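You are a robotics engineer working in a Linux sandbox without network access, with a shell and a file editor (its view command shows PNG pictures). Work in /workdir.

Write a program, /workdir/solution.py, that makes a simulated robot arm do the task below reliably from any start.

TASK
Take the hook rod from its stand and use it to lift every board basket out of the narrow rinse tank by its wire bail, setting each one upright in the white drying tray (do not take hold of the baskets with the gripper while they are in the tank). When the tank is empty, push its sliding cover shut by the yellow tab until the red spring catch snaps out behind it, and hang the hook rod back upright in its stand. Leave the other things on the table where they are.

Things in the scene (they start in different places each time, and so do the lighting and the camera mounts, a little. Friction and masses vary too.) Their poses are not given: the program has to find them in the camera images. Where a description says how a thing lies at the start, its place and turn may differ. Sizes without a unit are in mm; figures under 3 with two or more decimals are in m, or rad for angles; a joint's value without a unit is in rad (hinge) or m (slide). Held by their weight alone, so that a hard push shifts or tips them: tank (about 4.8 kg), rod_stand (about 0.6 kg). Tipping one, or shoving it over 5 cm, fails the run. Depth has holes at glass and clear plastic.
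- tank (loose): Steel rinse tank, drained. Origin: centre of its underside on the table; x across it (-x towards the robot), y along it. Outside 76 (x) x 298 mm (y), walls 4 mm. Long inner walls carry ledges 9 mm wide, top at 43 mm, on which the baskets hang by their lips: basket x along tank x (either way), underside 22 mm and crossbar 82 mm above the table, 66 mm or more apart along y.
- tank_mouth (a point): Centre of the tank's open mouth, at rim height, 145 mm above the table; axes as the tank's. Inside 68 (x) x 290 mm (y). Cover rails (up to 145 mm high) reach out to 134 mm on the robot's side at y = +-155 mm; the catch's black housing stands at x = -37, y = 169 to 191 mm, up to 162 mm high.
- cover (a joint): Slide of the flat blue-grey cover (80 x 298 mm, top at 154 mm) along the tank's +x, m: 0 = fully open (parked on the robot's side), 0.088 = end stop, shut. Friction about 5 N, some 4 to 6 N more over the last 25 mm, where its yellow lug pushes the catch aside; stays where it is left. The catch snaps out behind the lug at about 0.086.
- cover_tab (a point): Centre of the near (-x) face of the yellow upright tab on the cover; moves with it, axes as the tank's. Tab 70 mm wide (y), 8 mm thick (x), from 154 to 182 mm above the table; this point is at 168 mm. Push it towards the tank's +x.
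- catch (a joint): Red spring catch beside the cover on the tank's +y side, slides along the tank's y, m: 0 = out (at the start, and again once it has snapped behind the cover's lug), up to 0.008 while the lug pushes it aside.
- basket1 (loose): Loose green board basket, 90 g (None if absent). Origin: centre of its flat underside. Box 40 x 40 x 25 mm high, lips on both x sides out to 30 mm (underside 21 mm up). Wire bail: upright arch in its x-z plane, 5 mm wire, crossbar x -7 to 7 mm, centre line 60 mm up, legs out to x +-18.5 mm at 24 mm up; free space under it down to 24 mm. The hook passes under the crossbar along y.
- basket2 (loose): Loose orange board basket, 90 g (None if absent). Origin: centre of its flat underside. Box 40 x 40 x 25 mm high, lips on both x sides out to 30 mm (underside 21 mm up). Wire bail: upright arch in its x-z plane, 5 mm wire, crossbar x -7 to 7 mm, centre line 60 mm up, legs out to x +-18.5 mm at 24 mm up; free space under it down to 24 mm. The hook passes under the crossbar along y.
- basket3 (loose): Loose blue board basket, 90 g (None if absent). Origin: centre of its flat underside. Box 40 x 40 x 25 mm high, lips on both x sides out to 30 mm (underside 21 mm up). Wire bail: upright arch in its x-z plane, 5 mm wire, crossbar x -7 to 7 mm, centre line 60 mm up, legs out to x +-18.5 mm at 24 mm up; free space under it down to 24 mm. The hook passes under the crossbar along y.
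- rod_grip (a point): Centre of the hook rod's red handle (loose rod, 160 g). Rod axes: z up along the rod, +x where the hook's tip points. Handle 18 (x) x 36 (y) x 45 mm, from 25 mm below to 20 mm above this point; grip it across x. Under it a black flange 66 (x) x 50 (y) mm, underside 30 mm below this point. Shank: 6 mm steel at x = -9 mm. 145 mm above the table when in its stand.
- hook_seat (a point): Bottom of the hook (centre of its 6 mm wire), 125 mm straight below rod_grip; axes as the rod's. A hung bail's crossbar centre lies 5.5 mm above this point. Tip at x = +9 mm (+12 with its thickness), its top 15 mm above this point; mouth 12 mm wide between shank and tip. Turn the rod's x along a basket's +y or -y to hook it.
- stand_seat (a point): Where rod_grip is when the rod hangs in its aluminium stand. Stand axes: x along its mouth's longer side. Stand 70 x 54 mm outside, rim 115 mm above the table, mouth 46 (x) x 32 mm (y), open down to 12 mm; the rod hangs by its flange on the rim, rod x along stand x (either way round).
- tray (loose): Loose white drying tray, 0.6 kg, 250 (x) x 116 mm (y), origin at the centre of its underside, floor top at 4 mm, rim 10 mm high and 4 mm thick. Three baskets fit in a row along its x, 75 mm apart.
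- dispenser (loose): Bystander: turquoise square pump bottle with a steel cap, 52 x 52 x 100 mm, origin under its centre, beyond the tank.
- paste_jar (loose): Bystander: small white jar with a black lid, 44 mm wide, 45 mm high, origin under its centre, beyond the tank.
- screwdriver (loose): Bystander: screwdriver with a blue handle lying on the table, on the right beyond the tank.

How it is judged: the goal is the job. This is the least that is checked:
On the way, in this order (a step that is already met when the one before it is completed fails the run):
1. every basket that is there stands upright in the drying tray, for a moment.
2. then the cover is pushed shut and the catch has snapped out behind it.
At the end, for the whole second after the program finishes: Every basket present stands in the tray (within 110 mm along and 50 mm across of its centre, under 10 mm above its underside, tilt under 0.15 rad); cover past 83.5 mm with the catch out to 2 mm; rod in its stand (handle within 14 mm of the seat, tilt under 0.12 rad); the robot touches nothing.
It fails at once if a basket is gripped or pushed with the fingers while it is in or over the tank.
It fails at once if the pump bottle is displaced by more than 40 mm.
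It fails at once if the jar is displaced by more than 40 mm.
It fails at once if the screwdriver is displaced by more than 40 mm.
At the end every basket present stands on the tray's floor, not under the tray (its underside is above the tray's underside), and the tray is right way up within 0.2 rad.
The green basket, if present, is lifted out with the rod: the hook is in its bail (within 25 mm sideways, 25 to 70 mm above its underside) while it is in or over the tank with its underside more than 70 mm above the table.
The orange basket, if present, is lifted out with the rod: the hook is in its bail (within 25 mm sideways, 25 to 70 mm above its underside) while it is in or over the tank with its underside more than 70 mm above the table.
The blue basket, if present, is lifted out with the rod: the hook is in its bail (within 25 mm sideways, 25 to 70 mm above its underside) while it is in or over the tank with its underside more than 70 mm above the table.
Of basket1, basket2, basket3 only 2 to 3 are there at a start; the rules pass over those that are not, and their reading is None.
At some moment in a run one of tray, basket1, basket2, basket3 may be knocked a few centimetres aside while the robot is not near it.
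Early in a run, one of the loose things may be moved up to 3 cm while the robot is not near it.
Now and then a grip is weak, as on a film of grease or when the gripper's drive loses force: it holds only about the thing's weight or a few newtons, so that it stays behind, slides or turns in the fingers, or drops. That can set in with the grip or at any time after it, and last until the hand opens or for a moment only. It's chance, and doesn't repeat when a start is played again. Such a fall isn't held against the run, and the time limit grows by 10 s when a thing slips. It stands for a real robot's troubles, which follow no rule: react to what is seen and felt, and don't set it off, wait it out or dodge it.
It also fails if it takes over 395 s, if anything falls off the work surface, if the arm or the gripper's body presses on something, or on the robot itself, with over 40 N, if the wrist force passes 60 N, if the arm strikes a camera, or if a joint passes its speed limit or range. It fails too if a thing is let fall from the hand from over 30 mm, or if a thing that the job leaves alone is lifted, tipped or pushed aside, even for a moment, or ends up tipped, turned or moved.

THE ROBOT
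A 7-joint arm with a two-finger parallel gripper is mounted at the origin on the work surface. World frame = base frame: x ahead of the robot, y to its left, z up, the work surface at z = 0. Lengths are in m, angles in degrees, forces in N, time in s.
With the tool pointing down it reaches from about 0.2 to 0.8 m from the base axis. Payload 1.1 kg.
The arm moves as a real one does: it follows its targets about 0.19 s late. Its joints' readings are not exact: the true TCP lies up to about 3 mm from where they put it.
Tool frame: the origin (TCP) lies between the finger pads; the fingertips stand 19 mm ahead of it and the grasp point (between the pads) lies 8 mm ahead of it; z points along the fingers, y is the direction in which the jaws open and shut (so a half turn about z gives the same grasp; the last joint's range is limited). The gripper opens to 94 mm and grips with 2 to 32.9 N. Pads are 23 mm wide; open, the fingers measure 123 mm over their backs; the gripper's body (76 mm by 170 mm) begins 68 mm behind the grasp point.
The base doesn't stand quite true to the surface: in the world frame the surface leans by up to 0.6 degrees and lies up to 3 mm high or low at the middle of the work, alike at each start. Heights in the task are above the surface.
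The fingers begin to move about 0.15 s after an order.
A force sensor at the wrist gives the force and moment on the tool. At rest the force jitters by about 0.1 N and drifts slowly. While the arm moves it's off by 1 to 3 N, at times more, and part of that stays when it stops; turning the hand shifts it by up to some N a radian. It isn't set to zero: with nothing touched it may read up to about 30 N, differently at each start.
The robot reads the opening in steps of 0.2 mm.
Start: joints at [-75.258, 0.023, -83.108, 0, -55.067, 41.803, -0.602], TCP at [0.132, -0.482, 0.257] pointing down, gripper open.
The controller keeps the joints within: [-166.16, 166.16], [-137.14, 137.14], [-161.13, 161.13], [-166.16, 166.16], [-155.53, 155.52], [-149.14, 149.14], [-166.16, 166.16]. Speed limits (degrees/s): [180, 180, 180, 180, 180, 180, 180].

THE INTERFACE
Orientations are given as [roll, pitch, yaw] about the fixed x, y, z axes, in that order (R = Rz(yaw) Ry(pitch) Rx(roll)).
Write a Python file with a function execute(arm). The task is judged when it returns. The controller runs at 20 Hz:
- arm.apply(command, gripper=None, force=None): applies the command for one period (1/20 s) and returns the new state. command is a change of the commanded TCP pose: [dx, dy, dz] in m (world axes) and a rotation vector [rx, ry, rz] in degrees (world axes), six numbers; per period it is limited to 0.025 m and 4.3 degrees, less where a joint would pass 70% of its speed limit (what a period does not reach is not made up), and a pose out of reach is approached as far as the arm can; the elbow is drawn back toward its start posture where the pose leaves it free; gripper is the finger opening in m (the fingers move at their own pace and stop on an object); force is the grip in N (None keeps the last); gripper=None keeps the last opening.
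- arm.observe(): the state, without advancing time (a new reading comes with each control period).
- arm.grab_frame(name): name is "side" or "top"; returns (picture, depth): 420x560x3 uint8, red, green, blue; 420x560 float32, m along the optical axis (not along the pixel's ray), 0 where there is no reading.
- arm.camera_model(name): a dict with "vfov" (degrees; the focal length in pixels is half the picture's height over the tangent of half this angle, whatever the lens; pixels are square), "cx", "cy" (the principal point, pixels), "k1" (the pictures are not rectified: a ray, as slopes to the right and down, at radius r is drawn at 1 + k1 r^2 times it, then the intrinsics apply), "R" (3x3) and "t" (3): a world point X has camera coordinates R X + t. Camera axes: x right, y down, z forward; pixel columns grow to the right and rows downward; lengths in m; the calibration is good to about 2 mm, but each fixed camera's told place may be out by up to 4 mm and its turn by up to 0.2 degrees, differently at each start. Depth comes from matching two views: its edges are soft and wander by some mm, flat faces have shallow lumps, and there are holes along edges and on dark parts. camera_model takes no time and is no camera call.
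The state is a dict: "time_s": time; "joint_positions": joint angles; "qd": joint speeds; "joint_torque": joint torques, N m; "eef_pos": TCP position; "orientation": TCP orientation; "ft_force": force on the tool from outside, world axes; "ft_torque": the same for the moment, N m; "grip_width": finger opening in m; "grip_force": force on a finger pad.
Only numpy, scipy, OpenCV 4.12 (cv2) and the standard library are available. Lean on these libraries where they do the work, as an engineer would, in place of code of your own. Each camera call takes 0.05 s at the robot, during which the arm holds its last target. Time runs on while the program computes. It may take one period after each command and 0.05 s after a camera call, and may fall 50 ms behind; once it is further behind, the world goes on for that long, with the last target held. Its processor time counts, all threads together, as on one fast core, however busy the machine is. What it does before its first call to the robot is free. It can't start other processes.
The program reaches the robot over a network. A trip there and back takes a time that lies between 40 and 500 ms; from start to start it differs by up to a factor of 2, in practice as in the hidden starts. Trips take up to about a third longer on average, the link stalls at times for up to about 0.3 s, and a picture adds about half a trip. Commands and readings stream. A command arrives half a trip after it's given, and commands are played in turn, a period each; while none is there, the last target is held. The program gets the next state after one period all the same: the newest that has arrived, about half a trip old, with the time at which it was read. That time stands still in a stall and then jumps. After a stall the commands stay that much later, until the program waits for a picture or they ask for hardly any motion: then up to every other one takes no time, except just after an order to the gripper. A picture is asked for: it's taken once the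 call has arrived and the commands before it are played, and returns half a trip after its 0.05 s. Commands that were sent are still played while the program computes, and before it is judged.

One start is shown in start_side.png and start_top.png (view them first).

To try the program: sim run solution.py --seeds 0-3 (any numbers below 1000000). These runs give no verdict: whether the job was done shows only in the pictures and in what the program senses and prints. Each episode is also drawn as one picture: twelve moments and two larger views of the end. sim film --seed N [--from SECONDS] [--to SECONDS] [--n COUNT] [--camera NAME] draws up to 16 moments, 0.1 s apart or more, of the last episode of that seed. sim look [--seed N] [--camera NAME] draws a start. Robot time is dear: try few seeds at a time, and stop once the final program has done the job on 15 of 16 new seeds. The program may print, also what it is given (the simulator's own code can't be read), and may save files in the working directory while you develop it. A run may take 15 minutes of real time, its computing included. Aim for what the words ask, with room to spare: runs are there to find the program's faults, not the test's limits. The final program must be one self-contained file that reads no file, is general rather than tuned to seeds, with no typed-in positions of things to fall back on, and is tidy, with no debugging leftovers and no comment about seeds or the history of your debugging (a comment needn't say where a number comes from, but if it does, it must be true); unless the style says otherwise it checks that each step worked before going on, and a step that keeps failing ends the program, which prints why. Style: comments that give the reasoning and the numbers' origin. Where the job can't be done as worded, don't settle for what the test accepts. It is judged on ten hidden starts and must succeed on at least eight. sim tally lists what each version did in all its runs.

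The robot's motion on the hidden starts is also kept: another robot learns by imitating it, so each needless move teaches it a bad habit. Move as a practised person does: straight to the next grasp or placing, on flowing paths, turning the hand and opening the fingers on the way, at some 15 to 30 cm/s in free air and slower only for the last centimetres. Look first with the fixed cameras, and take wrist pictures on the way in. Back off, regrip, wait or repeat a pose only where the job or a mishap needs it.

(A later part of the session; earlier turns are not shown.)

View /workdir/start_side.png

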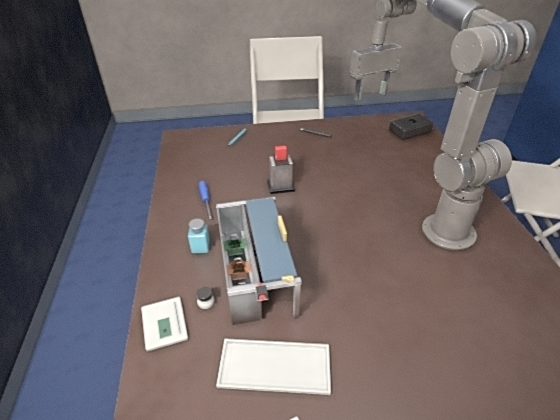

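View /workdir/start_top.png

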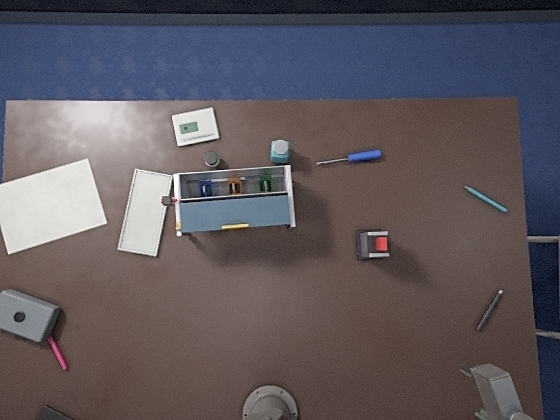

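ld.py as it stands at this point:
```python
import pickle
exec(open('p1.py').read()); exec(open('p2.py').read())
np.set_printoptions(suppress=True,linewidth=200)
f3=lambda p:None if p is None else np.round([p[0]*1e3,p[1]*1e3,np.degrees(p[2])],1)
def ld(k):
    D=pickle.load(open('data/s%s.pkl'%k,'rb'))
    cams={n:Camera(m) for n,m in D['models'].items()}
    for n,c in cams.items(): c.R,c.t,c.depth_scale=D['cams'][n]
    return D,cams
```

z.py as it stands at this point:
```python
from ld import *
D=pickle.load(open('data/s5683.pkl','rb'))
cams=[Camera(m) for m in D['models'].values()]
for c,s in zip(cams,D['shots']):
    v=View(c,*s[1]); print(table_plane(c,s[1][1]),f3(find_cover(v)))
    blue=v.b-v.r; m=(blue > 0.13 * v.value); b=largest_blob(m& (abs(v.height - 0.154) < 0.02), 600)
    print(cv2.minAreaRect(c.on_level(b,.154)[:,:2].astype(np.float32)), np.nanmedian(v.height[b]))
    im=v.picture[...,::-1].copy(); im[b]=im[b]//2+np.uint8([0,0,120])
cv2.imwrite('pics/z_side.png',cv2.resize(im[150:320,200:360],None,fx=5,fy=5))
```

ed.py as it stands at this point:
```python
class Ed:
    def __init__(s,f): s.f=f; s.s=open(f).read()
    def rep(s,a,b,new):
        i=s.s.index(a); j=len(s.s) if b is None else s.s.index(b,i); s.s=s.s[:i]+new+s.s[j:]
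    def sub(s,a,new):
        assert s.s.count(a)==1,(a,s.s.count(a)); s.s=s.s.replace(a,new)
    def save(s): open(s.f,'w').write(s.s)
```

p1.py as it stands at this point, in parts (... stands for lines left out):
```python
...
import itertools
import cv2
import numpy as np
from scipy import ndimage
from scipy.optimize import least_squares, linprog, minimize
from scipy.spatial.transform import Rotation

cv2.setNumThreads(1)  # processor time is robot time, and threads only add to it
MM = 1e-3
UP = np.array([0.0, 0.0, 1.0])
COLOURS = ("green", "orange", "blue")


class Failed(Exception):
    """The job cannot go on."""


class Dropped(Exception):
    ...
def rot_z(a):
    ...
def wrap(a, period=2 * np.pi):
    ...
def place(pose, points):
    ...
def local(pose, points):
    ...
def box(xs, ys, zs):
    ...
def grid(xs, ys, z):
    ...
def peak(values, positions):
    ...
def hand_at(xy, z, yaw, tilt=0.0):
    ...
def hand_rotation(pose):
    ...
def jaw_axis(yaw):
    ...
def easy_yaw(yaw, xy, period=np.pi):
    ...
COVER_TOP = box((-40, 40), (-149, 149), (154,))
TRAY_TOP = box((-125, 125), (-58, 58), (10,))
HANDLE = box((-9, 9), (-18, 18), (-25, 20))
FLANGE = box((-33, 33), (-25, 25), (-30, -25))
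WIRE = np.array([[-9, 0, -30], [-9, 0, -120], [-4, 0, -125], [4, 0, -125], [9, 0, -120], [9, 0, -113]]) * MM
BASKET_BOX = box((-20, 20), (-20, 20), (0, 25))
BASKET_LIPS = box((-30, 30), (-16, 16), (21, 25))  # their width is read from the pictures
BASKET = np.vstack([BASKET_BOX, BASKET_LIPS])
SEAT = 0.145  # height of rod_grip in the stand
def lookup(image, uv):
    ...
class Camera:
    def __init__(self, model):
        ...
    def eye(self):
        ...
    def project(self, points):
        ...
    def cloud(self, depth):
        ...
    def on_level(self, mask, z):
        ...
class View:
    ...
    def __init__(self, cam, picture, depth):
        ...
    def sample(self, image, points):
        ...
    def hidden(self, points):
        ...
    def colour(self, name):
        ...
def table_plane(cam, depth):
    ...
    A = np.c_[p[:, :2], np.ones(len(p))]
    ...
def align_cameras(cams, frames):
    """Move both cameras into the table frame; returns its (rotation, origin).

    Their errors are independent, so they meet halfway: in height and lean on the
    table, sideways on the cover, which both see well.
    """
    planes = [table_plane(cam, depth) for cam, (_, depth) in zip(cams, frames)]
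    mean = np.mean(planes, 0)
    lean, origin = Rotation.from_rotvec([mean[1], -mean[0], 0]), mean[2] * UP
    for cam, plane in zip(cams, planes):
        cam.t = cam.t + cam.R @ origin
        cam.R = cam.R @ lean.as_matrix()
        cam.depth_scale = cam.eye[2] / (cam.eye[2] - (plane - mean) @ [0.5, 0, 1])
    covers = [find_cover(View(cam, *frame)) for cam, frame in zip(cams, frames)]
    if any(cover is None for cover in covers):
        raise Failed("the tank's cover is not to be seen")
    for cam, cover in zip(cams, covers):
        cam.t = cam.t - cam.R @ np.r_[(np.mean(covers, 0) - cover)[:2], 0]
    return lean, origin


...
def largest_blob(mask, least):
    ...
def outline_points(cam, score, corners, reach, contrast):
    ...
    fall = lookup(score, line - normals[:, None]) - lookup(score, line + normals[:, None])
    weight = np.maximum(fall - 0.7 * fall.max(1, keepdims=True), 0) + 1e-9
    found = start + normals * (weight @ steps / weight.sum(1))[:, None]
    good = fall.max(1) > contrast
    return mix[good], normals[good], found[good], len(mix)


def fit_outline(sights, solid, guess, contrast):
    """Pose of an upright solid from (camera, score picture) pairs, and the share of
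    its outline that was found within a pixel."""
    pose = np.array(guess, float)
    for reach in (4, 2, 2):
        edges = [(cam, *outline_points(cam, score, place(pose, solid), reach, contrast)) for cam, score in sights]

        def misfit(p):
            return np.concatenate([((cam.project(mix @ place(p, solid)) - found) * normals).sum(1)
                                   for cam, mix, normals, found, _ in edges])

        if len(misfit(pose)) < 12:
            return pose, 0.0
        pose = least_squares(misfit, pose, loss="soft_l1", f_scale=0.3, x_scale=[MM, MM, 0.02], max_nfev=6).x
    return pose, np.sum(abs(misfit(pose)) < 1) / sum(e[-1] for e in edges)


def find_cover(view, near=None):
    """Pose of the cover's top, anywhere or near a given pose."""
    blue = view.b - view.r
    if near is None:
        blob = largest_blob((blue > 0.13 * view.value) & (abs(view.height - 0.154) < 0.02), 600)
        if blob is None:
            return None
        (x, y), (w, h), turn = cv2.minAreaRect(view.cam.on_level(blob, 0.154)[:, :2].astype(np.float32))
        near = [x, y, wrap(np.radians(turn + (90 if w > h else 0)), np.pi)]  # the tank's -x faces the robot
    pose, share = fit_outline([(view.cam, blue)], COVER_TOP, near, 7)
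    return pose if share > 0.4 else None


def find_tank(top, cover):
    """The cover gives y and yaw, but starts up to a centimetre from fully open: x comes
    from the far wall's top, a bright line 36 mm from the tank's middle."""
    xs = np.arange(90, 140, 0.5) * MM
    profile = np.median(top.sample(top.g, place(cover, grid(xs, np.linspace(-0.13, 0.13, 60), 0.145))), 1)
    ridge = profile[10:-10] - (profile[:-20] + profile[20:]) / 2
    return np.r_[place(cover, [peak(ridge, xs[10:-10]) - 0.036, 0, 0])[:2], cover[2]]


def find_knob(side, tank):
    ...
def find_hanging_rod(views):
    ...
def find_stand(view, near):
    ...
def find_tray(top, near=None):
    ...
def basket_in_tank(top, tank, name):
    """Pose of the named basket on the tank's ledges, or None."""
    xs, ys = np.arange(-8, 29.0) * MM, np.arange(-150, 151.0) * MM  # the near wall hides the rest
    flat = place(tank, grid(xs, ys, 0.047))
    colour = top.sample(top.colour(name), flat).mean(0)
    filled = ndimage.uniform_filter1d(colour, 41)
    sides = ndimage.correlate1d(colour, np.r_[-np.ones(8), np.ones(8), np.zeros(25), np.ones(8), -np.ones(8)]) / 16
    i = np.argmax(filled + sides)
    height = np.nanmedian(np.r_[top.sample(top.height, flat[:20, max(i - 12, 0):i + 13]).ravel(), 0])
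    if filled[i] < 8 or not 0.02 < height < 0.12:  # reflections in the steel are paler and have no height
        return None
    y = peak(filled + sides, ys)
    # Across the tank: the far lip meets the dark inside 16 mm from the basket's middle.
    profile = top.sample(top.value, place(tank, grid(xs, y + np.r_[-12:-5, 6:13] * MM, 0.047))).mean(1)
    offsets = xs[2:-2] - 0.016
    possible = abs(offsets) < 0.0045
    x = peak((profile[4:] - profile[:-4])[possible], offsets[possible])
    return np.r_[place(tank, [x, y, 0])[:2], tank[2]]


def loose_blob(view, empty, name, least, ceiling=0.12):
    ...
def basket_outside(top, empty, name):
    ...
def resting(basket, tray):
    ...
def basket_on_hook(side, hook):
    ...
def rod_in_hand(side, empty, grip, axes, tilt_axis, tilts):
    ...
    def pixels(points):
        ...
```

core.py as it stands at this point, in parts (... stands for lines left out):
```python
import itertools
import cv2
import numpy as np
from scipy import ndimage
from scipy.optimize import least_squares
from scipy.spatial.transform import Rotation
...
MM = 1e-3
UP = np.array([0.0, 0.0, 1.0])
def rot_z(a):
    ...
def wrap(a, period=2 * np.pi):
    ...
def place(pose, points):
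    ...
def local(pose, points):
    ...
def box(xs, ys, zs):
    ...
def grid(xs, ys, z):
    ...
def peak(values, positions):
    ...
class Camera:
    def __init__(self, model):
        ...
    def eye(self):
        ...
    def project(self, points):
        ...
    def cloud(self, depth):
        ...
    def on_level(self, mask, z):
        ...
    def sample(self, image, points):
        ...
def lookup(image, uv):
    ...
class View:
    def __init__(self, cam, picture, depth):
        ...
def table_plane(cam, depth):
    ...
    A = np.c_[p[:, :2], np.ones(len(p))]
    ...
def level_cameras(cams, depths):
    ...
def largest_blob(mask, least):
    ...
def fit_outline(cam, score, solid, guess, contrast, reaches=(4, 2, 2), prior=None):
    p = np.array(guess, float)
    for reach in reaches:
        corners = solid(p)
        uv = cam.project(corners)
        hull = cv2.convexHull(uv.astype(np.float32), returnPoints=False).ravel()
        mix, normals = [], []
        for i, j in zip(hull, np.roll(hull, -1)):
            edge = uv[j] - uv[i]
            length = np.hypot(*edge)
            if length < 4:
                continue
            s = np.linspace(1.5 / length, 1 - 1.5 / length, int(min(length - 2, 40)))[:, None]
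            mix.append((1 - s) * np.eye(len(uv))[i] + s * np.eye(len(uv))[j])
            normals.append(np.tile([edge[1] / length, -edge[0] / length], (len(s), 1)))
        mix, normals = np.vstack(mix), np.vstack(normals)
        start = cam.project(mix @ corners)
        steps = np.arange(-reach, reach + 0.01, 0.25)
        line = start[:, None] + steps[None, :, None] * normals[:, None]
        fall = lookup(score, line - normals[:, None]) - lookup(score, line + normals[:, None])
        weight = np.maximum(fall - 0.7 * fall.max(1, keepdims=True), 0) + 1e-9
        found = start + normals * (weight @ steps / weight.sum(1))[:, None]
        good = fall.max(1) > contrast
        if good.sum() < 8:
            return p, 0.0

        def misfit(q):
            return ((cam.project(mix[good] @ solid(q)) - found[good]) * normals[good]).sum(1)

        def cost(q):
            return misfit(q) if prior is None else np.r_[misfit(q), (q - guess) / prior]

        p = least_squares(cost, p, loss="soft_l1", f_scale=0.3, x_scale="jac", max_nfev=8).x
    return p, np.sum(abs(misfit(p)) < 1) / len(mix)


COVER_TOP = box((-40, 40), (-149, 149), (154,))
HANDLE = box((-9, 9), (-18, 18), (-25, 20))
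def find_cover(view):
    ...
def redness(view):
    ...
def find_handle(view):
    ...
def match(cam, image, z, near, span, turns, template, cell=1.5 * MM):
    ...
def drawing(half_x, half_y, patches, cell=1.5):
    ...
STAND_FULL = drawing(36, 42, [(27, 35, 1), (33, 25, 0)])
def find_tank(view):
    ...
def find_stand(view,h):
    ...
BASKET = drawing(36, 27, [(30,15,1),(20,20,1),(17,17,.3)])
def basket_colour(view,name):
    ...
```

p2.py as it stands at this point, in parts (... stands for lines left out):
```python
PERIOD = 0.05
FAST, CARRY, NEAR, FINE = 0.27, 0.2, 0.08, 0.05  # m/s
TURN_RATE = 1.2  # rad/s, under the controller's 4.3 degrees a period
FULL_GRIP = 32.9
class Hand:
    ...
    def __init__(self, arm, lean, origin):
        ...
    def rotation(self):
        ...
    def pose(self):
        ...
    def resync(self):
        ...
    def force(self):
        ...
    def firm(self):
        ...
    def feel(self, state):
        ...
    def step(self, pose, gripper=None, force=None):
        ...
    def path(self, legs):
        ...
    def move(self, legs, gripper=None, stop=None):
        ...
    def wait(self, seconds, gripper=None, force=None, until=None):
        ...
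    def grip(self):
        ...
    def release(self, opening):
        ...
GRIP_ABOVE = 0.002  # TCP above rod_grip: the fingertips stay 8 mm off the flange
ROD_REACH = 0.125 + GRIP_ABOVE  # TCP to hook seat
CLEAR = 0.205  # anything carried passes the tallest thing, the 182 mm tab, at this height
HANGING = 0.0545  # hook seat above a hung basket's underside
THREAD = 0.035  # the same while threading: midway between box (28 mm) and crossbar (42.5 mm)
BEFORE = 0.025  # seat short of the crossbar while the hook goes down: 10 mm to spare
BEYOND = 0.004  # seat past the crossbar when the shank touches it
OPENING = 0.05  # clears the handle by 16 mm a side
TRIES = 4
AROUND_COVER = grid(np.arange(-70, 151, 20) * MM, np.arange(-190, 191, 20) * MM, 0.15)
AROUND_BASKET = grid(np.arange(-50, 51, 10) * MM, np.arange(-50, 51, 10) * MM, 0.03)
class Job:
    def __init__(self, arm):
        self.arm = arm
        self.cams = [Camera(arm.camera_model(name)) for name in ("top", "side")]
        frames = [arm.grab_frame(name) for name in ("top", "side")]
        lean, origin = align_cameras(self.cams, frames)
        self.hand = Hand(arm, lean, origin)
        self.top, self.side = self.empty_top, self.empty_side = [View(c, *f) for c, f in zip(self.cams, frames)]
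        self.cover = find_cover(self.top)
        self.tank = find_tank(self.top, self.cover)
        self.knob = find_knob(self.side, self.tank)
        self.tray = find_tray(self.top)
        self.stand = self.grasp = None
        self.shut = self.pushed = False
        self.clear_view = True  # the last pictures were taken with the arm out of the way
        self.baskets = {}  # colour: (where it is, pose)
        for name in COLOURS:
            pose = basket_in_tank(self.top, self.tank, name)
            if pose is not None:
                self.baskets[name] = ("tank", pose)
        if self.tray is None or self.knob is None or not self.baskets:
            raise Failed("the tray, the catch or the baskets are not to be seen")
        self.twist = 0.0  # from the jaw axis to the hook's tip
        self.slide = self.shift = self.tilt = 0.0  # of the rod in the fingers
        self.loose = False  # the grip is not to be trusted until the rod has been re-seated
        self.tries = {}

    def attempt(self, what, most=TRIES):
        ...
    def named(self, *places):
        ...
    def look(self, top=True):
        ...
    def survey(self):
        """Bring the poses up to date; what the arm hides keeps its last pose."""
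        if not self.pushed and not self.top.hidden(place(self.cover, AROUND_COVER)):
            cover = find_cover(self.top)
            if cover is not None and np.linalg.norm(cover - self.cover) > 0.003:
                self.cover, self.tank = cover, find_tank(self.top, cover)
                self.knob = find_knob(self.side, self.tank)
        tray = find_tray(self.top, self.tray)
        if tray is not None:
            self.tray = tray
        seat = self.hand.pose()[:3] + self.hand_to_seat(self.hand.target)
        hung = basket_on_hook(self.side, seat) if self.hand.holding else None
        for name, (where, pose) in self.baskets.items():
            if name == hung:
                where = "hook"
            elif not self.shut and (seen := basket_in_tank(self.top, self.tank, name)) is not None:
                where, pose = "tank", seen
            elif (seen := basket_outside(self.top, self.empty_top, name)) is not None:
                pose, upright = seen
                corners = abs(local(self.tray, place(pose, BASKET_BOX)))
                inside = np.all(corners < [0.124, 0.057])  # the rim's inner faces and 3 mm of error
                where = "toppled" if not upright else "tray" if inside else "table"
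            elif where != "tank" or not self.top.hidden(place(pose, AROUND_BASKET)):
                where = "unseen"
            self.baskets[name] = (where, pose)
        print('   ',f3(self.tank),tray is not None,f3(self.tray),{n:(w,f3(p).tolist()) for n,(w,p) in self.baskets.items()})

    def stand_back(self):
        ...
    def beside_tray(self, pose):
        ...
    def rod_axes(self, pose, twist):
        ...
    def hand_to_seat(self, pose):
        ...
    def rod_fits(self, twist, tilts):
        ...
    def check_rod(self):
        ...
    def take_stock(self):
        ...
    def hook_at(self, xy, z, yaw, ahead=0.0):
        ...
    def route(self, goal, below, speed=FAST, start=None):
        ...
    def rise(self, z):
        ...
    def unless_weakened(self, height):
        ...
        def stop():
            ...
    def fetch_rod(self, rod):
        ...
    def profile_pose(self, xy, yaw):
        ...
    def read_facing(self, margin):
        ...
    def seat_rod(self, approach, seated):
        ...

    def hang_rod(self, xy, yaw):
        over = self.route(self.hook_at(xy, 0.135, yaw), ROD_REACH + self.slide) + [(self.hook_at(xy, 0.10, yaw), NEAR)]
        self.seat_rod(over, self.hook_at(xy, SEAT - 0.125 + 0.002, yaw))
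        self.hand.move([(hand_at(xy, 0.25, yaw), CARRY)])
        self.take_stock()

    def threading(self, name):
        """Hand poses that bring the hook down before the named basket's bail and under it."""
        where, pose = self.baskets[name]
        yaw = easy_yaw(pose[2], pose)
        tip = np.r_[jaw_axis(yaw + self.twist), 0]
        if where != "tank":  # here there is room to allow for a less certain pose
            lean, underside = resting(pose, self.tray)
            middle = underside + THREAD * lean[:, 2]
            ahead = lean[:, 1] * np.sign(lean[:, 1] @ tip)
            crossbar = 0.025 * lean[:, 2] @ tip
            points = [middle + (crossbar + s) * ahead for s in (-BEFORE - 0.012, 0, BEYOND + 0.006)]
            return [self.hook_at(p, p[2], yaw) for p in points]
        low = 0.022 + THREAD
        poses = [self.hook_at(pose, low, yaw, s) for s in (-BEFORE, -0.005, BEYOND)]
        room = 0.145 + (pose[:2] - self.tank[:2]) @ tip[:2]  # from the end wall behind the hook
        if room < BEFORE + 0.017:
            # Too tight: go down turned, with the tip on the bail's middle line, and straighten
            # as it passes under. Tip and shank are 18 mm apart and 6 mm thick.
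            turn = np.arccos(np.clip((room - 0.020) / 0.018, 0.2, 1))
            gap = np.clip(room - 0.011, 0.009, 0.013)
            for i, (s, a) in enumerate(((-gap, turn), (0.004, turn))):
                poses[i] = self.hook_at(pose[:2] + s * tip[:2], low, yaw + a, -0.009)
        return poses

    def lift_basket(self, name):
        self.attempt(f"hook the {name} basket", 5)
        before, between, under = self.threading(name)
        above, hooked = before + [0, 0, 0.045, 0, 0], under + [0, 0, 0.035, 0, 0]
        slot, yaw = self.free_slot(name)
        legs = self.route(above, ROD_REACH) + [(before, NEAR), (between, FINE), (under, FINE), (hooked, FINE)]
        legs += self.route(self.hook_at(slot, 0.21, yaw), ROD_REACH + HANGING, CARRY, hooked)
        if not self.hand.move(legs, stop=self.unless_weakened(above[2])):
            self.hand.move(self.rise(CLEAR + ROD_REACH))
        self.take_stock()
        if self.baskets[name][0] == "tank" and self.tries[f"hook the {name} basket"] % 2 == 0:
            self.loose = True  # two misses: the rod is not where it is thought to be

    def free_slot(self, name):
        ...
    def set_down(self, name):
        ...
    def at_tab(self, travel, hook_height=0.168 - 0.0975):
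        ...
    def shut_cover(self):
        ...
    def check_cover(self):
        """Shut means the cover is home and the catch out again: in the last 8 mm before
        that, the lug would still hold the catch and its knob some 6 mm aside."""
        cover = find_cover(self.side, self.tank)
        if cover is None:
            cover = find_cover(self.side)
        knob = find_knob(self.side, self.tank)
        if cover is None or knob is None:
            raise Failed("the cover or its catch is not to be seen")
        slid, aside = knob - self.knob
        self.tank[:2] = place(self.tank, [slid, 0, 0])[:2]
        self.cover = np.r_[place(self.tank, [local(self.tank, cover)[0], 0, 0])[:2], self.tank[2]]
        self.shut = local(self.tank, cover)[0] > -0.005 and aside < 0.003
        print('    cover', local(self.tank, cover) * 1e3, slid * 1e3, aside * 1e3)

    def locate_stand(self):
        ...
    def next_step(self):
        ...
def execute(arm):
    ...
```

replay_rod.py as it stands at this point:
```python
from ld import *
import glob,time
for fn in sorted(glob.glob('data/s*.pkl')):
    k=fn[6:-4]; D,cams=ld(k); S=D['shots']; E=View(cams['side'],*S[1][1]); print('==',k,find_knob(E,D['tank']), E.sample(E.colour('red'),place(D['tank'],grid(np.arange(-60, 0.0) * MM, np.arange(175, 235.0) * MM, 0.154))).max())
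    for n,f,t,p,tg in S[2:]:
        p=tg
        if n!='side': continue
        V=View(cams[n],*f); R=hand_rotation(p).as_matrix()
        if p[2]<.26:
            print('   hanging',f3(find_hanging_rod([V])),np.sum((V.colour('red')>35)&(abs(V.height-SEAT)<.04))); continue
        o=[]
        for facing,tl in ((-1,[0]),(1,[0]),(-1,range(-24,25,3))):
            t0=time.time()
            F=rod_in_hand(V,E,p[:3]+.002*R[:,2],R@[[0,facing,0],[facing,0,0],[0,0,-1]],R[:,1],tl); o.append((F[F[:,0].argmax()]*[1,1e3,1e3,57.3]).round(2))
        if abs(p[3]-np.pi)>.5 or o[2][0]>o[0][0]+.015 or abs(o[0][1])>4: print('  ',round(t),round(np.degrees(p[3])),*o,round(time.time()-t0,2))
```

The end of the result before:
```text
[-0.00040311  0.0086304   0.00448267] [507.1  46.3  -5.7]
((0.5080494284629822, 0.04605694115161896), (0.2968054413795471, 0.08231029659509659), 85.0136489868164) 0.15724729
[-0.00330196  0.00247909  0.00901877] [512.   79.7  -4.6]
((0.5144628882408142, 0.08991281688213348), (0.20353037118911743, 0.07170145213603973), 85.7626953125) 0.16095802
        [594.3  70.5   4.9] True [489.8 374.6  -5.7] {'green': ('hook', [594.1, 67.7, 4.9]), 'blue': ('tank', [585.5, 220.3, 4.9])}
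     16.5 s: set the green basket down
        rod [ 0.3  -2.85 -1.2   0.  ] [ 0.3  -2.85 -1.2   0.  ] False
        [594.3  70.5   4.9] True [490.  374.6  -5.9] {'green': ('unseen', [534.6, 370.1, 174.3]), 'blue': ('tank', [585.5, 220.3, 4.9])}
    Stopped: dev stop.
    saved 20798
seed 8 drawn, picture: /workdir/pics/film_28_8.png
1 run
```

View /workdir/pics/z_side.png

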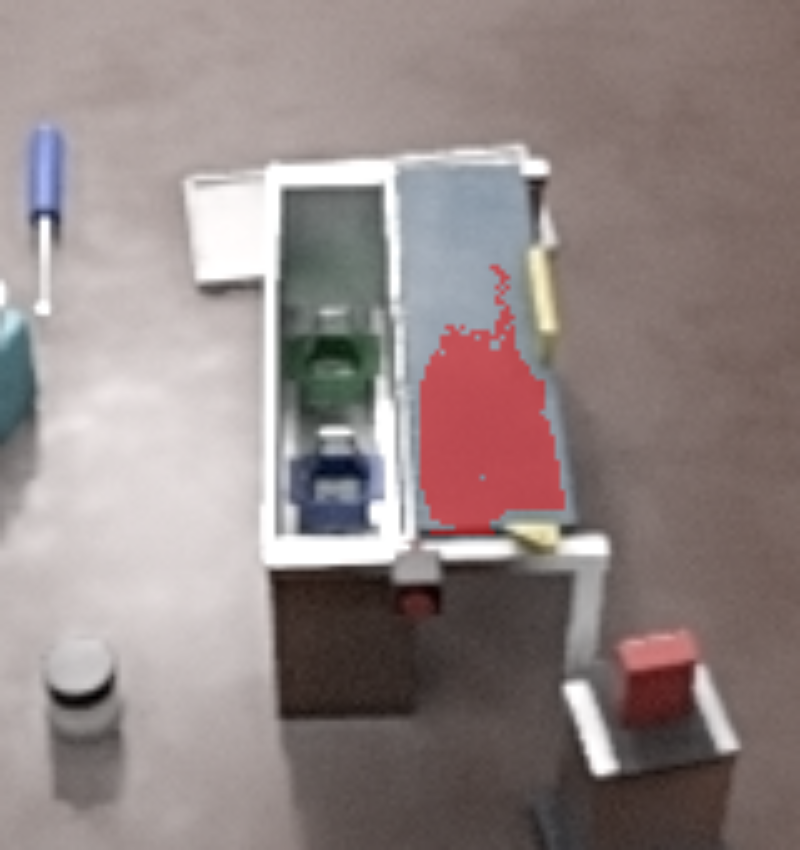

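```bash
cd /workdir; cat > z.py <<'E'
from ld import *
D,cams=ld(20798); tank=D['tank']
s=[s for s in D['shots'] if s[0]=='top'][-1]; top=View(cams['top'],*s[1])
xs, ys = np.arange(-8, 29.0) * MM, np.arange(-150, 151.0) * MM
flat = place(tank, grid(xs, ys, 0.047))
print(top.sample(top.colour('blue'), flat).mean(0)[::4].round())
print(np.nanmean(top.sample(top.height, flat),0)[::4].round(3))
flat = place(tank, grid(np.arange(.045,-.045,-.0002), np.arange(.17,0,-.0002), 0.047))
cv2.imwrite('pics/z_side.png',np.vstack([top.sample(top.picture,flat)[...,::-1],np.dstack([np.clip(top.sample(top.colour('blue'),flat)*5,0,255).astype(np.uint8)]*3)]))
E
python3 z.py
```

View /workdir/pics/z_side.png

```text
[ 6.  7.  8.  9.  9.  9.  9.  8.  8.  8.  9.  9.  9.  9.  9.  9.  9.  9.  9.  9.  9.  9.  9.  9.  9.  9.  9.  9.  9.  9.  9.  9.  9.  9.  9.  9.  9.  9.  9.  9.  9.  9.  9.  9.  9.  9.  9.  9.  8.
  8.  8.  8.  9.  9.  9.  9.  9.  9.  9. 10. 12. 16. 21. 28. 39. 27. 18. 20. 19. 25. 34. 41. 34. 26. 24. 23.]
[0.105 0.073 0.041 0.023 0.015 0.01  0.01  0.01  0.01  0.009 0.01  0.011 0.012 0.012 0.012 0.011 0.011 0.012 0.013 0.011 0.015 0.015 0.014 0.016 0.014 0.014 0.012 0.01  0.011 0.011 0.011 0.012 0.011
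 0.011 0.012 0.011 0.012 0.013 0.012 0.013 0.013 0.012 0.014 0.012 0.011 0.01  0.01  0.011 0.009 0.01  0.008 0.009 0.008 0.008 0.008 0.009 0.009 0.01  0.011 0.01  0.01  0.012 0.018 0.031 0.038 0.04
 0.049 0.053 0.052 0.046 0.043 0.046 0.054 0.073 0.084 0.096]
```

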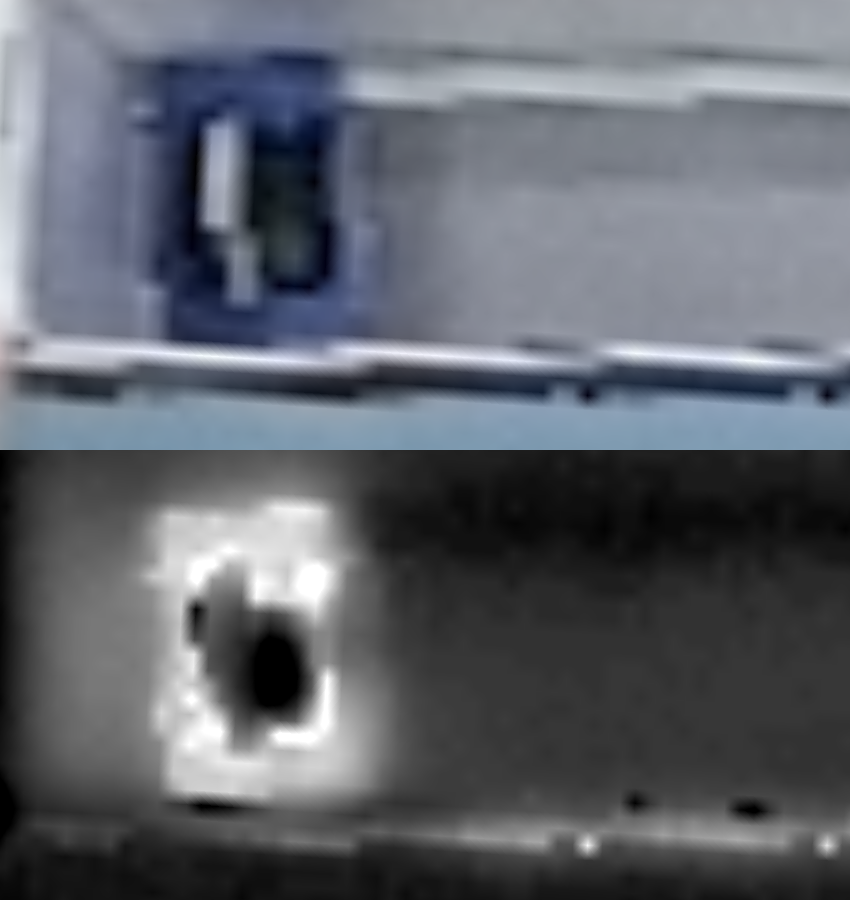

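```bash
cd /workdir; python3 - <<'E'
from ed import Ed
e=Ed('p1.py')
e.rep('''    covers = [find_cover(View''','    for cam, cover in zip','''    views = [View(cam, *frame) for cam, frame in zip(cams, frames)]
    near = spot_cover(views)
    covers = [None if near is None else find_cover(view, near) for view in views]
    if any(cover is None for cover in covers):
        raise Failed("the tank's cover is not to be seen")
''')
e.rep('def find_cover','def find_tank','''def spot_cover(views):
    """Rough pose of the cover: a blue-grey patch at its height, from a view in which
    glare has not shortened it."""
    for view in views:
        blob = largest_blob((view.b - view.r > 0.09 * view.value) & (abs(view.height - 0.154) < 0.02), 600)
        if blob is not None:
            (x, y), (w, h), turn = cv2.minAreaRect(view.cam.on_level(blob, 0.154)[:, :2].astype(np.float32))
            if abs(max(w, h) - 0.298) < 0.02:
                return [x, y, wrap(np.radians(turn + (90 if w > h else 0)), np.pi)]  # its -x faces the robot
    return None


def find_cover(view, near):
    pose, share = fit_outline([(view.cam, view.b - view.r)], COVER_TOP, near, 7, (6, 3, 2))
    return pose if share > 0.4 else None


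''')
e.sub("def fit_outline(sights, solid, guess, contrast):","def fit_outline(sights, solid, guess, contrast, reaches=(4, 2, 2)):")
e.sub("for reach in (4, 2, 2):","for reach in reaches:")
e.sub("    return lean, origin\n","    return lean, origin, np.mean(covers, 0)\n")
e.sub("returns its (rotation, origin).","returns its rotation and origin, and the cover's pose.")
e.rep('    xs, ys = np.arange(-8, 29.0)','    # Across the tank','''    xs = np.arange(-8, 29.0) * MM  # the near wall hides the rest
    ys = np.arange(-128, 129.0) * MM  # a basket's middle stays 20 mm off the end walls
    x, y = np.meshgrid(xs / MM, np.arange(-28, 29), indexing="ij")
    rim = np.where(x > 16, abs(y) < 18, 0.6 * ((abs(y) > 11) & (abs(y) < 21)) + 0.3 * (abs(y) <= 11))
    rim = (rim - rim.mean(1, keepdims=True)).astype(np.float32)
    colour = top.sample(top.colour(name), place(tank, grid(xs, np.arange(-156, 157.0) * MM, 0.047)))
    contrast = cv2.matchTemplate(np.maximum(colour, 0), rim, cv2.TM_CCORR)[0] / (rim ** 2).sum()
    y = peak(contrast, ys)
    heights = top.sample(top.height, place(tank, grid(xs[:20], y + np.arange(-12, 13) * MM, 0.047)))
    if contrast.max() < 8 or np.mean((heights > 0.02) & (heights < 0.12)) < 0.2:  # reflections have no height
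        DBG.append((name, False, contrast.max(), np.mean((heights > 0.02) & (heights < 0.12))))
        return None
    DBG.append((name, True, contrast.max(), np.mean((heights > 0.02) & (heights < 0.12))))
''')
e.sub('COLOURS = (','DBG=[]\nCOLOURS = (')
e.save()
e=Ed('p2.py')
e.sub("lean, origin = align_cameras","lean, origin, self.cover = align_cameras")
e.sub("        self.cover = find_cover(self.top)\n","")
e.sub("""            cover = find_cover(self.top)
""","""            near = spot_cover([self.top])
            cover = find_cover(self.top, self.cover if near is None else near)
""")
e.sub("""        cover = find_cover(self.side, self.tank)
        if cover is None:
            cover = find_cover(self.side)
""","""        cover = find_cover(self.side, self.tank)
        if cover is None and (near := spot_cover([self.side, self.top])) is not None:
            cover = find_cover(self.side, near)
""")
e.sub("self.shut = local(self.tank, cover)[0] > -0.005 and aside < 0.003","short = -local(self.tank, cover)[0]\n        self.shut = (short < 0.001 and aside < 0.006) or (short < 0.004 and aside < 0.003)  # glints move the knob 3 mm")
e.sub("""                corners = abs(local(self.tray, place(pose, BASKET_BOX)))
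                inside = np.all(corners < [0.124, 0.057])  # the rim's inner faces and 3 mm of error
""","""                # Within the rim's inner faces, give or take the fit's 3 mm and 0.1 rad.
                inside = any(np.all(abs(local(self.tray, place(pose + [0, 0, a], BASKET_BOX))) < [0.124, 0.057])
                             for a in (-0.1, 0, 0.1))
""")
e.rep('    def threading(','        if not self.hand.move(legs, stop=self.unless_weakened(above','''    def threading(self, name):
        """Hand poses for hooking the named basket: where the hook comes in from above, where
        it is down before the bail, where it points straight at it, and where it is under it."""
        where, pose = self.baskets[name]
        yaw = easy_yaw(pose[2], pose)
        tip = np.r_[jaw_axis(yaw + self.twist), 0]
        if where != "tank":  # here there is room to allow for a less certain pose
            lean, underside = resting(pose, self.tray)
            ahead = lean[:, 1] * np.sign(lean[:, 1] @ tip)
            middle = underside + THREAD * lean[:, 2] + (0.025 * lean[:, 2] @ tip) * ahead
            before, under = [self.hook_at(p, p[2], yaw) for p in middle + np.outer([-BEFORE - 0.012, BEYOND + 0.006], ahead)]
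            return before + [0, 0, 0.06, 0, 0], before, before, under

        # Near an end wall the hook goes down turned, its tip on the bail's middle line and its
        # shank, 18 mm from the tip, on the side away from the cover; it straightens down there.
        low = 0.022 + THREAD
        room = 0.145 + (pose[:2] - self.tank[:2]) @ tip[:2]
        shank = min(BEFORE + 0.009, room - 0.008)
        turn = np.arccos(np.clip((shank - 0.013) / 0.018, 0, 1))
        tip_at = pose[:2] - (shank - 0.018 * np.cos(turn)) * tip[:2]
        before = self.hook_at(tip_at, low, yaw + turn * np.sign(tip @ rot_z(self.tank[2])[:, 1]), -0.009)
        entry = before + np.r_[max(shank + 0.02 - room, 0) * tip[:2], 0.07, 0, 0]  # 17 mm clear of the rim
        return entry, before, self.hook_at(pose, low, yaw, 0.009 - shank), self.hook_at(pose, low, yaw, BEYOND)

    def lift_basket(self, name):
        self.attempt(f"hook the {name} basket", 5)
        entry, before, aimed, under = self.threading(name)
        above, hooked = before + [0, 0, 0.04, 0, 0], under + [0, 0, 0.035, 0, 0]
        slot, yaw = self.free_slot(name)
        legs = self.route(entry, ROD_REACH) + [(above, 0.15), (before, NEAR), (aimed, FINE), (under, FINE), (hooked, FINE)]
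        legs += self.route(self.hook_at(slot, 0.21, yaw), ROD_REACH + HANGING, CARRY, hooked)
''')
e.save()
E
cat > z.py <<'E'
from ld import *
import glob
for fn in sorted(glob.glob('data/s*.pkl')):
    k=fn[6:-4]; D,cams=ld(k); S=D['shots']
    c2=[Camera(m) for m in D['models'].values()]; _,_,cover=align_cameras(c2,[S[0][1],S[1][1]])
    tank=find_tank(View(c2[0],*S[0][1]),cover); print('==',k,f3(tank),f3(D['tank']),find_knob(View(c2[1],*S[1][1]),tank))
    for n,f,t,p,tg in S:
        if n=='top' and t<45:
            V=View(c2[0],*f); r=[basket_in_tank(V,tank,c) for c in COLOURS]
            print('  ',*[str(None if x is None else (local(tank,x)*1e3).round(1)).ljust(15)+('%5.1f %.1f |'%d[2:]) for x,d in zip(r,DBG[-3:])])
E
python3 z.py
```

```text
== 10343 [548.6  28.2  -4.1] [548.6  28.2  -4.1] [-0.03641282  0.19398008]
   [ 1.6 10.9]     23.2 0.7 | [ 1.4 77.4]     21.6 0.6 | [  0.5 -82.7]   32.8 0.7 |
   [ 1.5 10.8]     24.2 1.0 | [ 1.4 77.4]     22.6 1.0 | [  0.6 -82.7]   33.8 1.0 |
   [ 1.6 10.5]     23.2 0.9 | None             0.0 0.1 | [  0.3 -82.8]   31.6 0.8 |
   [ 1.6 10.5]     23.7 0.8 | None             0.0 0.0 | [  0.3 -82.8]   33.3 1.0 |
   [ 1.5 10.6]     23.5 0.7 | None             0.0 0.0 | None             0.0 0.0 |
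   [ 1.6 10.4]     23.6 0.8 | None             0.0 0.1 | None             0.0 0.1 |
   None             0.1 0.2 | None             0.0 0.1 | None             0.0 0.1 |
== 15001 [627.7 -18.6  -7. ] [627.7 -18.6  -7.1] [-0.03679271  0.19492631]
   None             0.0 0.1 | [-4. 90.]       25.0 1.0 | [0.6 9.2]       35.2 0.8 |
   None             0.0 0.4 | [-1.8 90.5]     22.8 0.8 | [0.7 9. ]       37.7 0.6 |
   None             0.0 0.7 | None             0.0 0.0 | [0.7 9. ]       36.0 1.0 |
   None             0.0 0.6 | None             0.0 0.0 | [0.6 9. ]       36.5 0.8 |
   None             0.0 0.1 | None             0.0 0.1 | None             0.5 0.0 |
   None             0.0 0.1 | None             0.0 0.1 | None             0.8 0.1 |
   None             0.0 0.0 | None             0.1 0.0 | None             2.3 0.0 |
== 18496 [682.6 -15.9  -3.8] [682.5 -15.7  -3.7] [-0.03784251  0.1970634 ]
   [-1.7 10. ]     29.2 0.9 | [-0.8 83.6]     29.9 0.6 | [ -2.4 -84.3]   31.7 0.8 |
   [-2.   9.9]     28.2 0.8 | [-1.6 83.2]     29.5 0.3 | [  1.7 -84.5]   30.7 1.0 |
   [-0.6 10. ]     29.9 0.9 | [-1.8 82.6]     31.4 0.7 | None             3.4 0.0 |
   [-0.2 10. ]     29.8 1.0 | [-1.2 82.7]     32.2 0.7 | None             3.4 0.0 |
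   [-1.8  9.8]     29.8 0.7 | None             0.0 0.0 | None             3.7 0.1 |
   [-1.9  9.9]     32.4 0.7 | None             0.0 0.0 | None             3.8 0.0 |
== 19276 [554.5 -93.7  -8.4] [554.5 -93.7  -8.4] [-0.03861859  0.19594443]
   [-1.1  4.2]     27.9 0.5 | [ -0.2 -94.4]   30.2 0.6 | [  0.5 102.3]   25.6 0.7 |
   [-1.9  4.3]     26.5 1.0 | [ -0.1 -93.9]   27.8 0.5 | [ -0.2 102.1]   25.5 0.8 |
   [-0.9  4.3]     25.4 0.9 | [ -0.1 -94.4]   28.6 0.7 | None             4.4 0.0 |
   [-0.8  4.4]     25.7 0.7 | [ -0.2 -94.7]   28.8 0.9 | None             4.6 0.0 |
   [-1.1  4.4]     27.8 0.6 | None             0.0 0.0 | None             2.5 0.0 |
   [-1.1  4.3]     28.2 0.7 | None             0.0 0.1 | None             2.4 0.0 |
== 20798 [594.3  70.1   4.8] [594.3  70.5   4.9] [-0.03497666  0.19457623]
   [-0.1 -2. ]     24.3 0.9 | None             0.0 0.1 | [-0.5 88.3]     24.0 1.0 |
   [-0.4 -1.8]     25.1 0.6 | None             0.0 0.1 | [ 1.4 87.9]     25.2 0.9 |
   None             0.0 0.1 | None             0.0 0.1 | [  1. 120.]     20.1 0.6 |
   None             0.0 0.1 | None             0.0 0.1 | [  1.  120.1]   20.2 0.7 |
== 22265 [653.5 -38.8   1.4] [653.5 -38.8   1.4] [-0.03657075  0.19735258]
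   [-1.8 89.6]     26.2 0.7 | None             0.0 0.0 | [ -1.5 -84. ]   30.1 1.0 |
   [-1.7 89.7]     26.2 0.8 | None             0.0 0.0 | [ -1.7 -84.1]   29.7 0.5 |
   None             0.0 0.0 | None             0.0 0.0 | [  0.6 -83.9]   29.5 0.9 |
   None             0.0 0.1 | None             0.0 0.1 | [ -1.4 -84.1]   29.8 0.5 |
   None             0.0 0.0 | None             0.0 0.0 | None             0.5 0.0 |
   None             0.0 0.0 | None             0.0 0.0 | None             0.3 0.0 |
== 33049 [ 670.5 -105.8   -2.1] [ 670.6 -105.9   -2.2] [-0.03558587  0.19905895]
   [ -2.6 -80.3]   18.0 1.0 | [ 0.  81.7]     24.5 0.7 | [ 1.1 -6. ]     20.4 1.0 |
   [ -0.3 -80.6]   19.0 0.9 | [ 0.1 81.9]     24.7 0.5 | [ 1. -6.]       21.2 0.9 |
   None             0.0 1.0 | [-0.1 81.8]     24.5 0.6 | [ 0.8 -6. ]     19.5 0.9 |
   None             0.0 0.2 | [-0.2 81.8]     25.0 0.9 | [ 1.1 -6.1]     19.5 1.0 |
   None             0.0 0.9 | None             0.0 0.2 | [ 1.1 -5.9]     19.6 0.8 |
   None             0.0 0.3 | None             0.0 0.3 | [ 1.2 -6. ]     19.7 1.0 |
   None             0.0 0.2 | None             0.0 0.2 | None             0.6 0.1 |
== 34281 [647.  -57.6   7.9] [647.  -57.7   7.8] [-0.0353168   0.19359004]
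   [-0.8  1.1]     26.1 0.7 | [  0.2 -94.2]   26.0 1.0 | [ 1.8 91.9]     29.5 0.7 |
   [-1.2  1. ]     25.3 0.8 | [  0.1 -94.3]   25.1 0.7 | [ 1.7 92. ]     29.4 0.7 |
   [-0.3  1. ]     25.5 0.9 | [  0.8 -94.2]   24.8 0.7 | None             1.1 0.0 |
   [-0.2  1.3]     25.8 0.7 | [  0.9 -94.2]   25.1 1.0 | None             1.2 0.0 |
   [-1.6  1.3]     26.1 0.8 | None             0.0 0.1 | None             0.9 0.0 |
   [-1.7  1. ]     25.7 0.3 | None             0.0 0.1 | None             1.2 0.0 |
== 34500 [ 639.6 -104.    -5.9] [ 639.3 -104.1   -6.1] [-0.03759035  0.19712111]
   [  2.6 -96.1]   21.2 0.6 | None             0.0 0.2 | [-0.4 86.1]     22.0 0.8 |
   [  2.9 -96.2]   21.5 1.0 | None             0.0 0.2 | [ 0.9 86.3]     22.4 0.8 |
   [ -1.4 -97. ]   20.2 0.7 | None             0.0 0.2 | None             3.9 0.0 |
   [ -0.  -96.9]   20.0 0.9 | None             0.0 0.2 | None             3.7 0.0 |
   None             0.0 0.0 | None             0.0 0.0 | None             0.8 0.0 |
   None             0.0 0.0 | None             0.0 0.0 | None             1.1 0.0 |
   None             0.2 0.0 | None             0.0 0.0 | None             1.2 0.0 |
== 5178 [650.1  36.9   6.3] [651.3  37.4   6.3] [-0.03658384  0.19090395]
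   [-1.2 84.9]     25.5 0.6 | [-2.   4.9]     27.7 0.6 | [  0.3 -74.5]   26.5 0.9 |
   [-1.1 84.9]     25.1 0.7 | [-2.   4.9]     28.7 0.9 | [ -0.1 -74.7]   27.2 0.7 |
   [-2.8 84.4]     25.3 0.5 | [-2.1  4.7]     29.6 0.9 | None             3.8 0.0 |
   [-1.1 84.6]     25.0 1.0 | [-1.8  4.6]     29.5 0.8 | None             3.8 0.0 |
   None             0.0 0.1 | [-2.   4.9]     28.6 0.5 | None             2.7 0.0 |
   None             0.0 0.1 | [-1.9  5. ]     28.9 1.0 | None             2.9 0.0 |
   None             0.0 0.1 | None             0.0 0.1 | None             0.7 0.0 |
== 5180 [560.1  42.5  -7.9] [560.2  42.4  -8. ] [-0.03572895  0.19627996]
   [ 0.2 84.2]     22.9 0.6 | [ -0.8 -82.1]   26.4 0.6 | [-0.9  1.4]     28.1 0.8 |
   [ 0.3 84.3]     23.2 0.5 | [ -0.9 -81.3]   27.2 0.8 | [-0.4  1.4]     28.2 0.7 |
   [ 0.2 84.4]     23.3 0.9 | None             0.0 0.1 | [-0.2  1.3]     30.2 0.5 |
   [ 0.3 84.5]     24.0 0.7 | None             0.0 0.0 | [-0.4  1.3]     29.1 0.7 |
   None             0.0 0.0 | None             0.0 0.0 | [-0.3  1.4]     29.7 0.9 |
   None             0.0 0.6 | None             0.0 0.0 | [-0.3  1.4]     30.4 1.0 |
   None             0.0 0.1 | None             0.0 0.1 | None             0.7 0.0 |
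== 5683 [585.3  38.8  -5.4] [587.3  58.8  -5.7] [-0.03687837  0.19555548]
   [ -0.9 -95. ]   22.1 0.7 | [ 1.6 92.2]     24.1 1.0 | [ 1.5 10.3]     29.3 0.9 |
== 6448 [ 662.5 -111.7   -7.2] [ 662.5 -112.    -7.4] [-0.03645176  0.19786061]
   [  2.8 -96.7]   23.7 0.5 | [-1.3 89.4]     23.6 0.6 | [0.4 4.9]       24.4 0.7 |
   [  2.2 -96.7]   23.6 0.9 | [-2.3 89. ]     22.9 0.9 | [0.5 5. ]       24.1 0.6 |
   [  1.3 -96.6]   22.9 0.8 | None             0.0 0.3 | [-0.   5.2]     25.2 0.6 |
   [  2.1 -96.6]   23.6 0.7 | None             0.0 0.2 | [-0.3  5.4]     25.3 0.5 |
   None             0.0 0.0 | None             0.0 0.0 | [-0.1  5.4]     24.6 0.9 |
   None             0.0 0.0 | None             0.0 0.0 | [0.1 5.4]       25.6 0.7 |
   None             0.0 0.0 | None             0.0 0.0 | None             1.3 0.0 |
== 8269 [629.7 -61.7   5. ] [628.4 -50.    4.9] [-0.03761113  0.19664006]
   [ 0.6 12.1]     28.7 0.8 | [ -0.5 -94.4]   30.1 0.8 | [ 1.2 95.4]     24.8 0.7 |
   [ 0.3 11.5]     26.9 0.7 | [ -0.5 -94.1]   30.2 0.8 | [ 0.8 95.1]     24.9 0.3 |
   [-0.7 11.7]     35.2 0.7 | None             0.0 0.1 | [ 1.3 95.1]     27.1 0.7 |
   [-0.7 11.6]     32.5 0.6 | None             0.0 0.0 | [ 1.1 95.2]     25.4 0.7 |
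   [-1.1 10.8]     27.6 0.6 | None             0.0 0.1 | None             1.0 0.0 |
   [-1.6 11.8]     27.8 0.8 | None             0.0 0.1 | None             0.9 0.0 |
   None             0.0 0.1 | None             0.0 0.1 | None             0.5 0.0 |
== 8389 [596.3 109.4  -4.6] [596.3 109.4  -4.6] [-0.03780575  0.19497751]
   [-0.6  2.4]     22.1 0.5 | None             0.0 0.0 | [ -0. -87.]     27.0 0.9 |
   [-0.7  2.6]     22.3 0.6 | None             0.0 0.0 | [  0.2 -86.9]   26.7 0.5 |
   None             0.0 0.0 | None             0.0 0.0 | [ -0.1 -87.1]   26.1 0.6 |
   None             0.0 0.0 | None             0.0 0.0 | [ -0.2 -87.1]   26.4 0.8 |
   None             0.0 0.0 | None             0.0 0.0 | None             0.7 0.0 |
   None             0.0 0.0 | None             0.0 0.0 | None             0.6 0.0 |
```

```bash
cd /workdir; python3 - <<'E'
from ed import Ed
e=Ed('p1.py')
e.rep('    y = peak(contrast, ys)','    offsets = xs','''    if contrast.max() < 10:  # a basket gives 18 and more, reflections in the steel up to 5
        return None
    y = peak(contrast, ys)
    # Across the tank: the far lip meets the dark inside 16 mm from the basket's middle.
    profile = np.median(top.sample(top.value, place(tank, grid(xs, y + np.arange(-13, 14) * MM, 0.047))), 1)
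''')
e.sub('DBG=[]\n','')
e.save()
E
cat > sab.py <<'E'
PH=[None,0,0]
_att=Job.attempt
def att(s,what,most=TRIES):
    _att(s,what,most); PH[0]=what; PH[1]+=1; PH[2]=s.hand.state['time_s']
Job.attempt=att
FIRED=[None]
def SABOTAGE(r,J,g,f):
    if not hasattr(J,'hand'): return g,f
    t=J.hand.state['time_s']
    if FIRED[0] is None and J.hand.holding and WHEN(J,PH[0],PH[1],t-PH[2]):
        FIRED[0]=t; print('!! sabotage',t); return g,SAB_FORCE
    if FIRED[0] is not None and FIRED[0]>0 and t>FIRED[0]+SAB_TIME:
        FIRED[0]=-1; return g,(32.9 if J.hand.holding else f)
    if FIRED[0] is not None and FIRED[0]>0 and g is not None and g>0: FIRED[0]=-1
    return g,f
SAB_FORCE=2;SAB_TIME=99
E
cat > sabrun.sh <<'E'
# seed, condition, extra
cat p1.py p2.py dev.py sab.py > sab_$1.py; echo "WHEN=lambda J,what,n,t: $2" >> sab_$1.py; echo "$3" >> sab_$1.py
sim run sab_$1.py --seeds $1 | cut -c1-220 > out_$1.txt
E
sh sabrun.sh 15 "n==3 and t>0.2" ; sh sabrun.sh 16 "n==4 and t>0.1" ; sh sabrun.sh 17 "n==2 and t>3.3"; sh sabrun.sh 18 "what=='shut the cover' and t>2.5"; tail -n 9 out_1[5-8].txt
```

```text
==> out_15.txt <==
        met -0.005481730418717405
        cover [-10.39609501   1.37833529] 9.61921188340956 6.361192659320891
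     74.3 s: shut the cover
        met -0.004815914750167065
        cover [-10.07878197   2.55788588] 8.407603443990427 6.936787727870125
    Stopped: could not shut the cover in 4 tries.
    saved 3008
seed 15 drawn, picture: /workdir/pics/film_29_15.png
1 run

==> out_16.txt <==
     53.2 s: set the green basket down
        rod [ 0.37  0.   -1.32  0.  ] [ 0.37  0.   -1.32  0.  ] False
        outside green [ 0.3707 -0.4603  0.1248] 0.75 0.7
        outside orange [ 0.4625 -0.4517  3.0147] 0.72 0.01
        [ 564.2 -111.6   -2.8] True [ 416.  -452.8    4.3] {'green': ('toppled', [370.7, -460.3, 7.1]), 'orange': ('tray', [462.5, -451.7, 172.7])}
    Stopped: a basket is lost.
    saved 6235
seed 16 drawn, picture: /workdir/pics/film_30_16.png
1 run

==> out_17.txt <==
        met -0.0010954019946584946
        cover [1.11381158 0.35795788] 0.013541995582795618 0.32296722153074553
     57.4 s: hang the rod
        [562.8  -8.   -2.3] True [463.2 349.    2.1] {'orange': ('tray', [450.8, 357.8, 1.8]), 'blue': ('tray', [524.2, 354.8, 2.5])}
        rod in stand [-3.84949883 -3.89889258]
    Done: baskets in the tray, cover latched, rod in its stand.
    saved 27979
seed 17 drawn, picture: /workdir/pics/film_31_17.png
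1 run

==> out_18.txt <==
        met -0.0023586419050942234
        cover [-2.47432568  0.4857109 ] -0.251013477339794 -0.0006194399802261774
     45.2 s: hang the rod
        [642.9 -26.4  -7.2] True [525.3 344.    5.3] {'green': ('tray', [571.0, 351.7, 177.6]), 'orange': ('tray', [485.4, 344.3, 6.1])}
        rod in stand [-0.15167031 -0.52389718]
    Done: baskets in the tray, cover latched, rod in its stand.
    saved 4503
seed 18 drawn, picture: /workdir/pics/film_32_18.png
1 run
```

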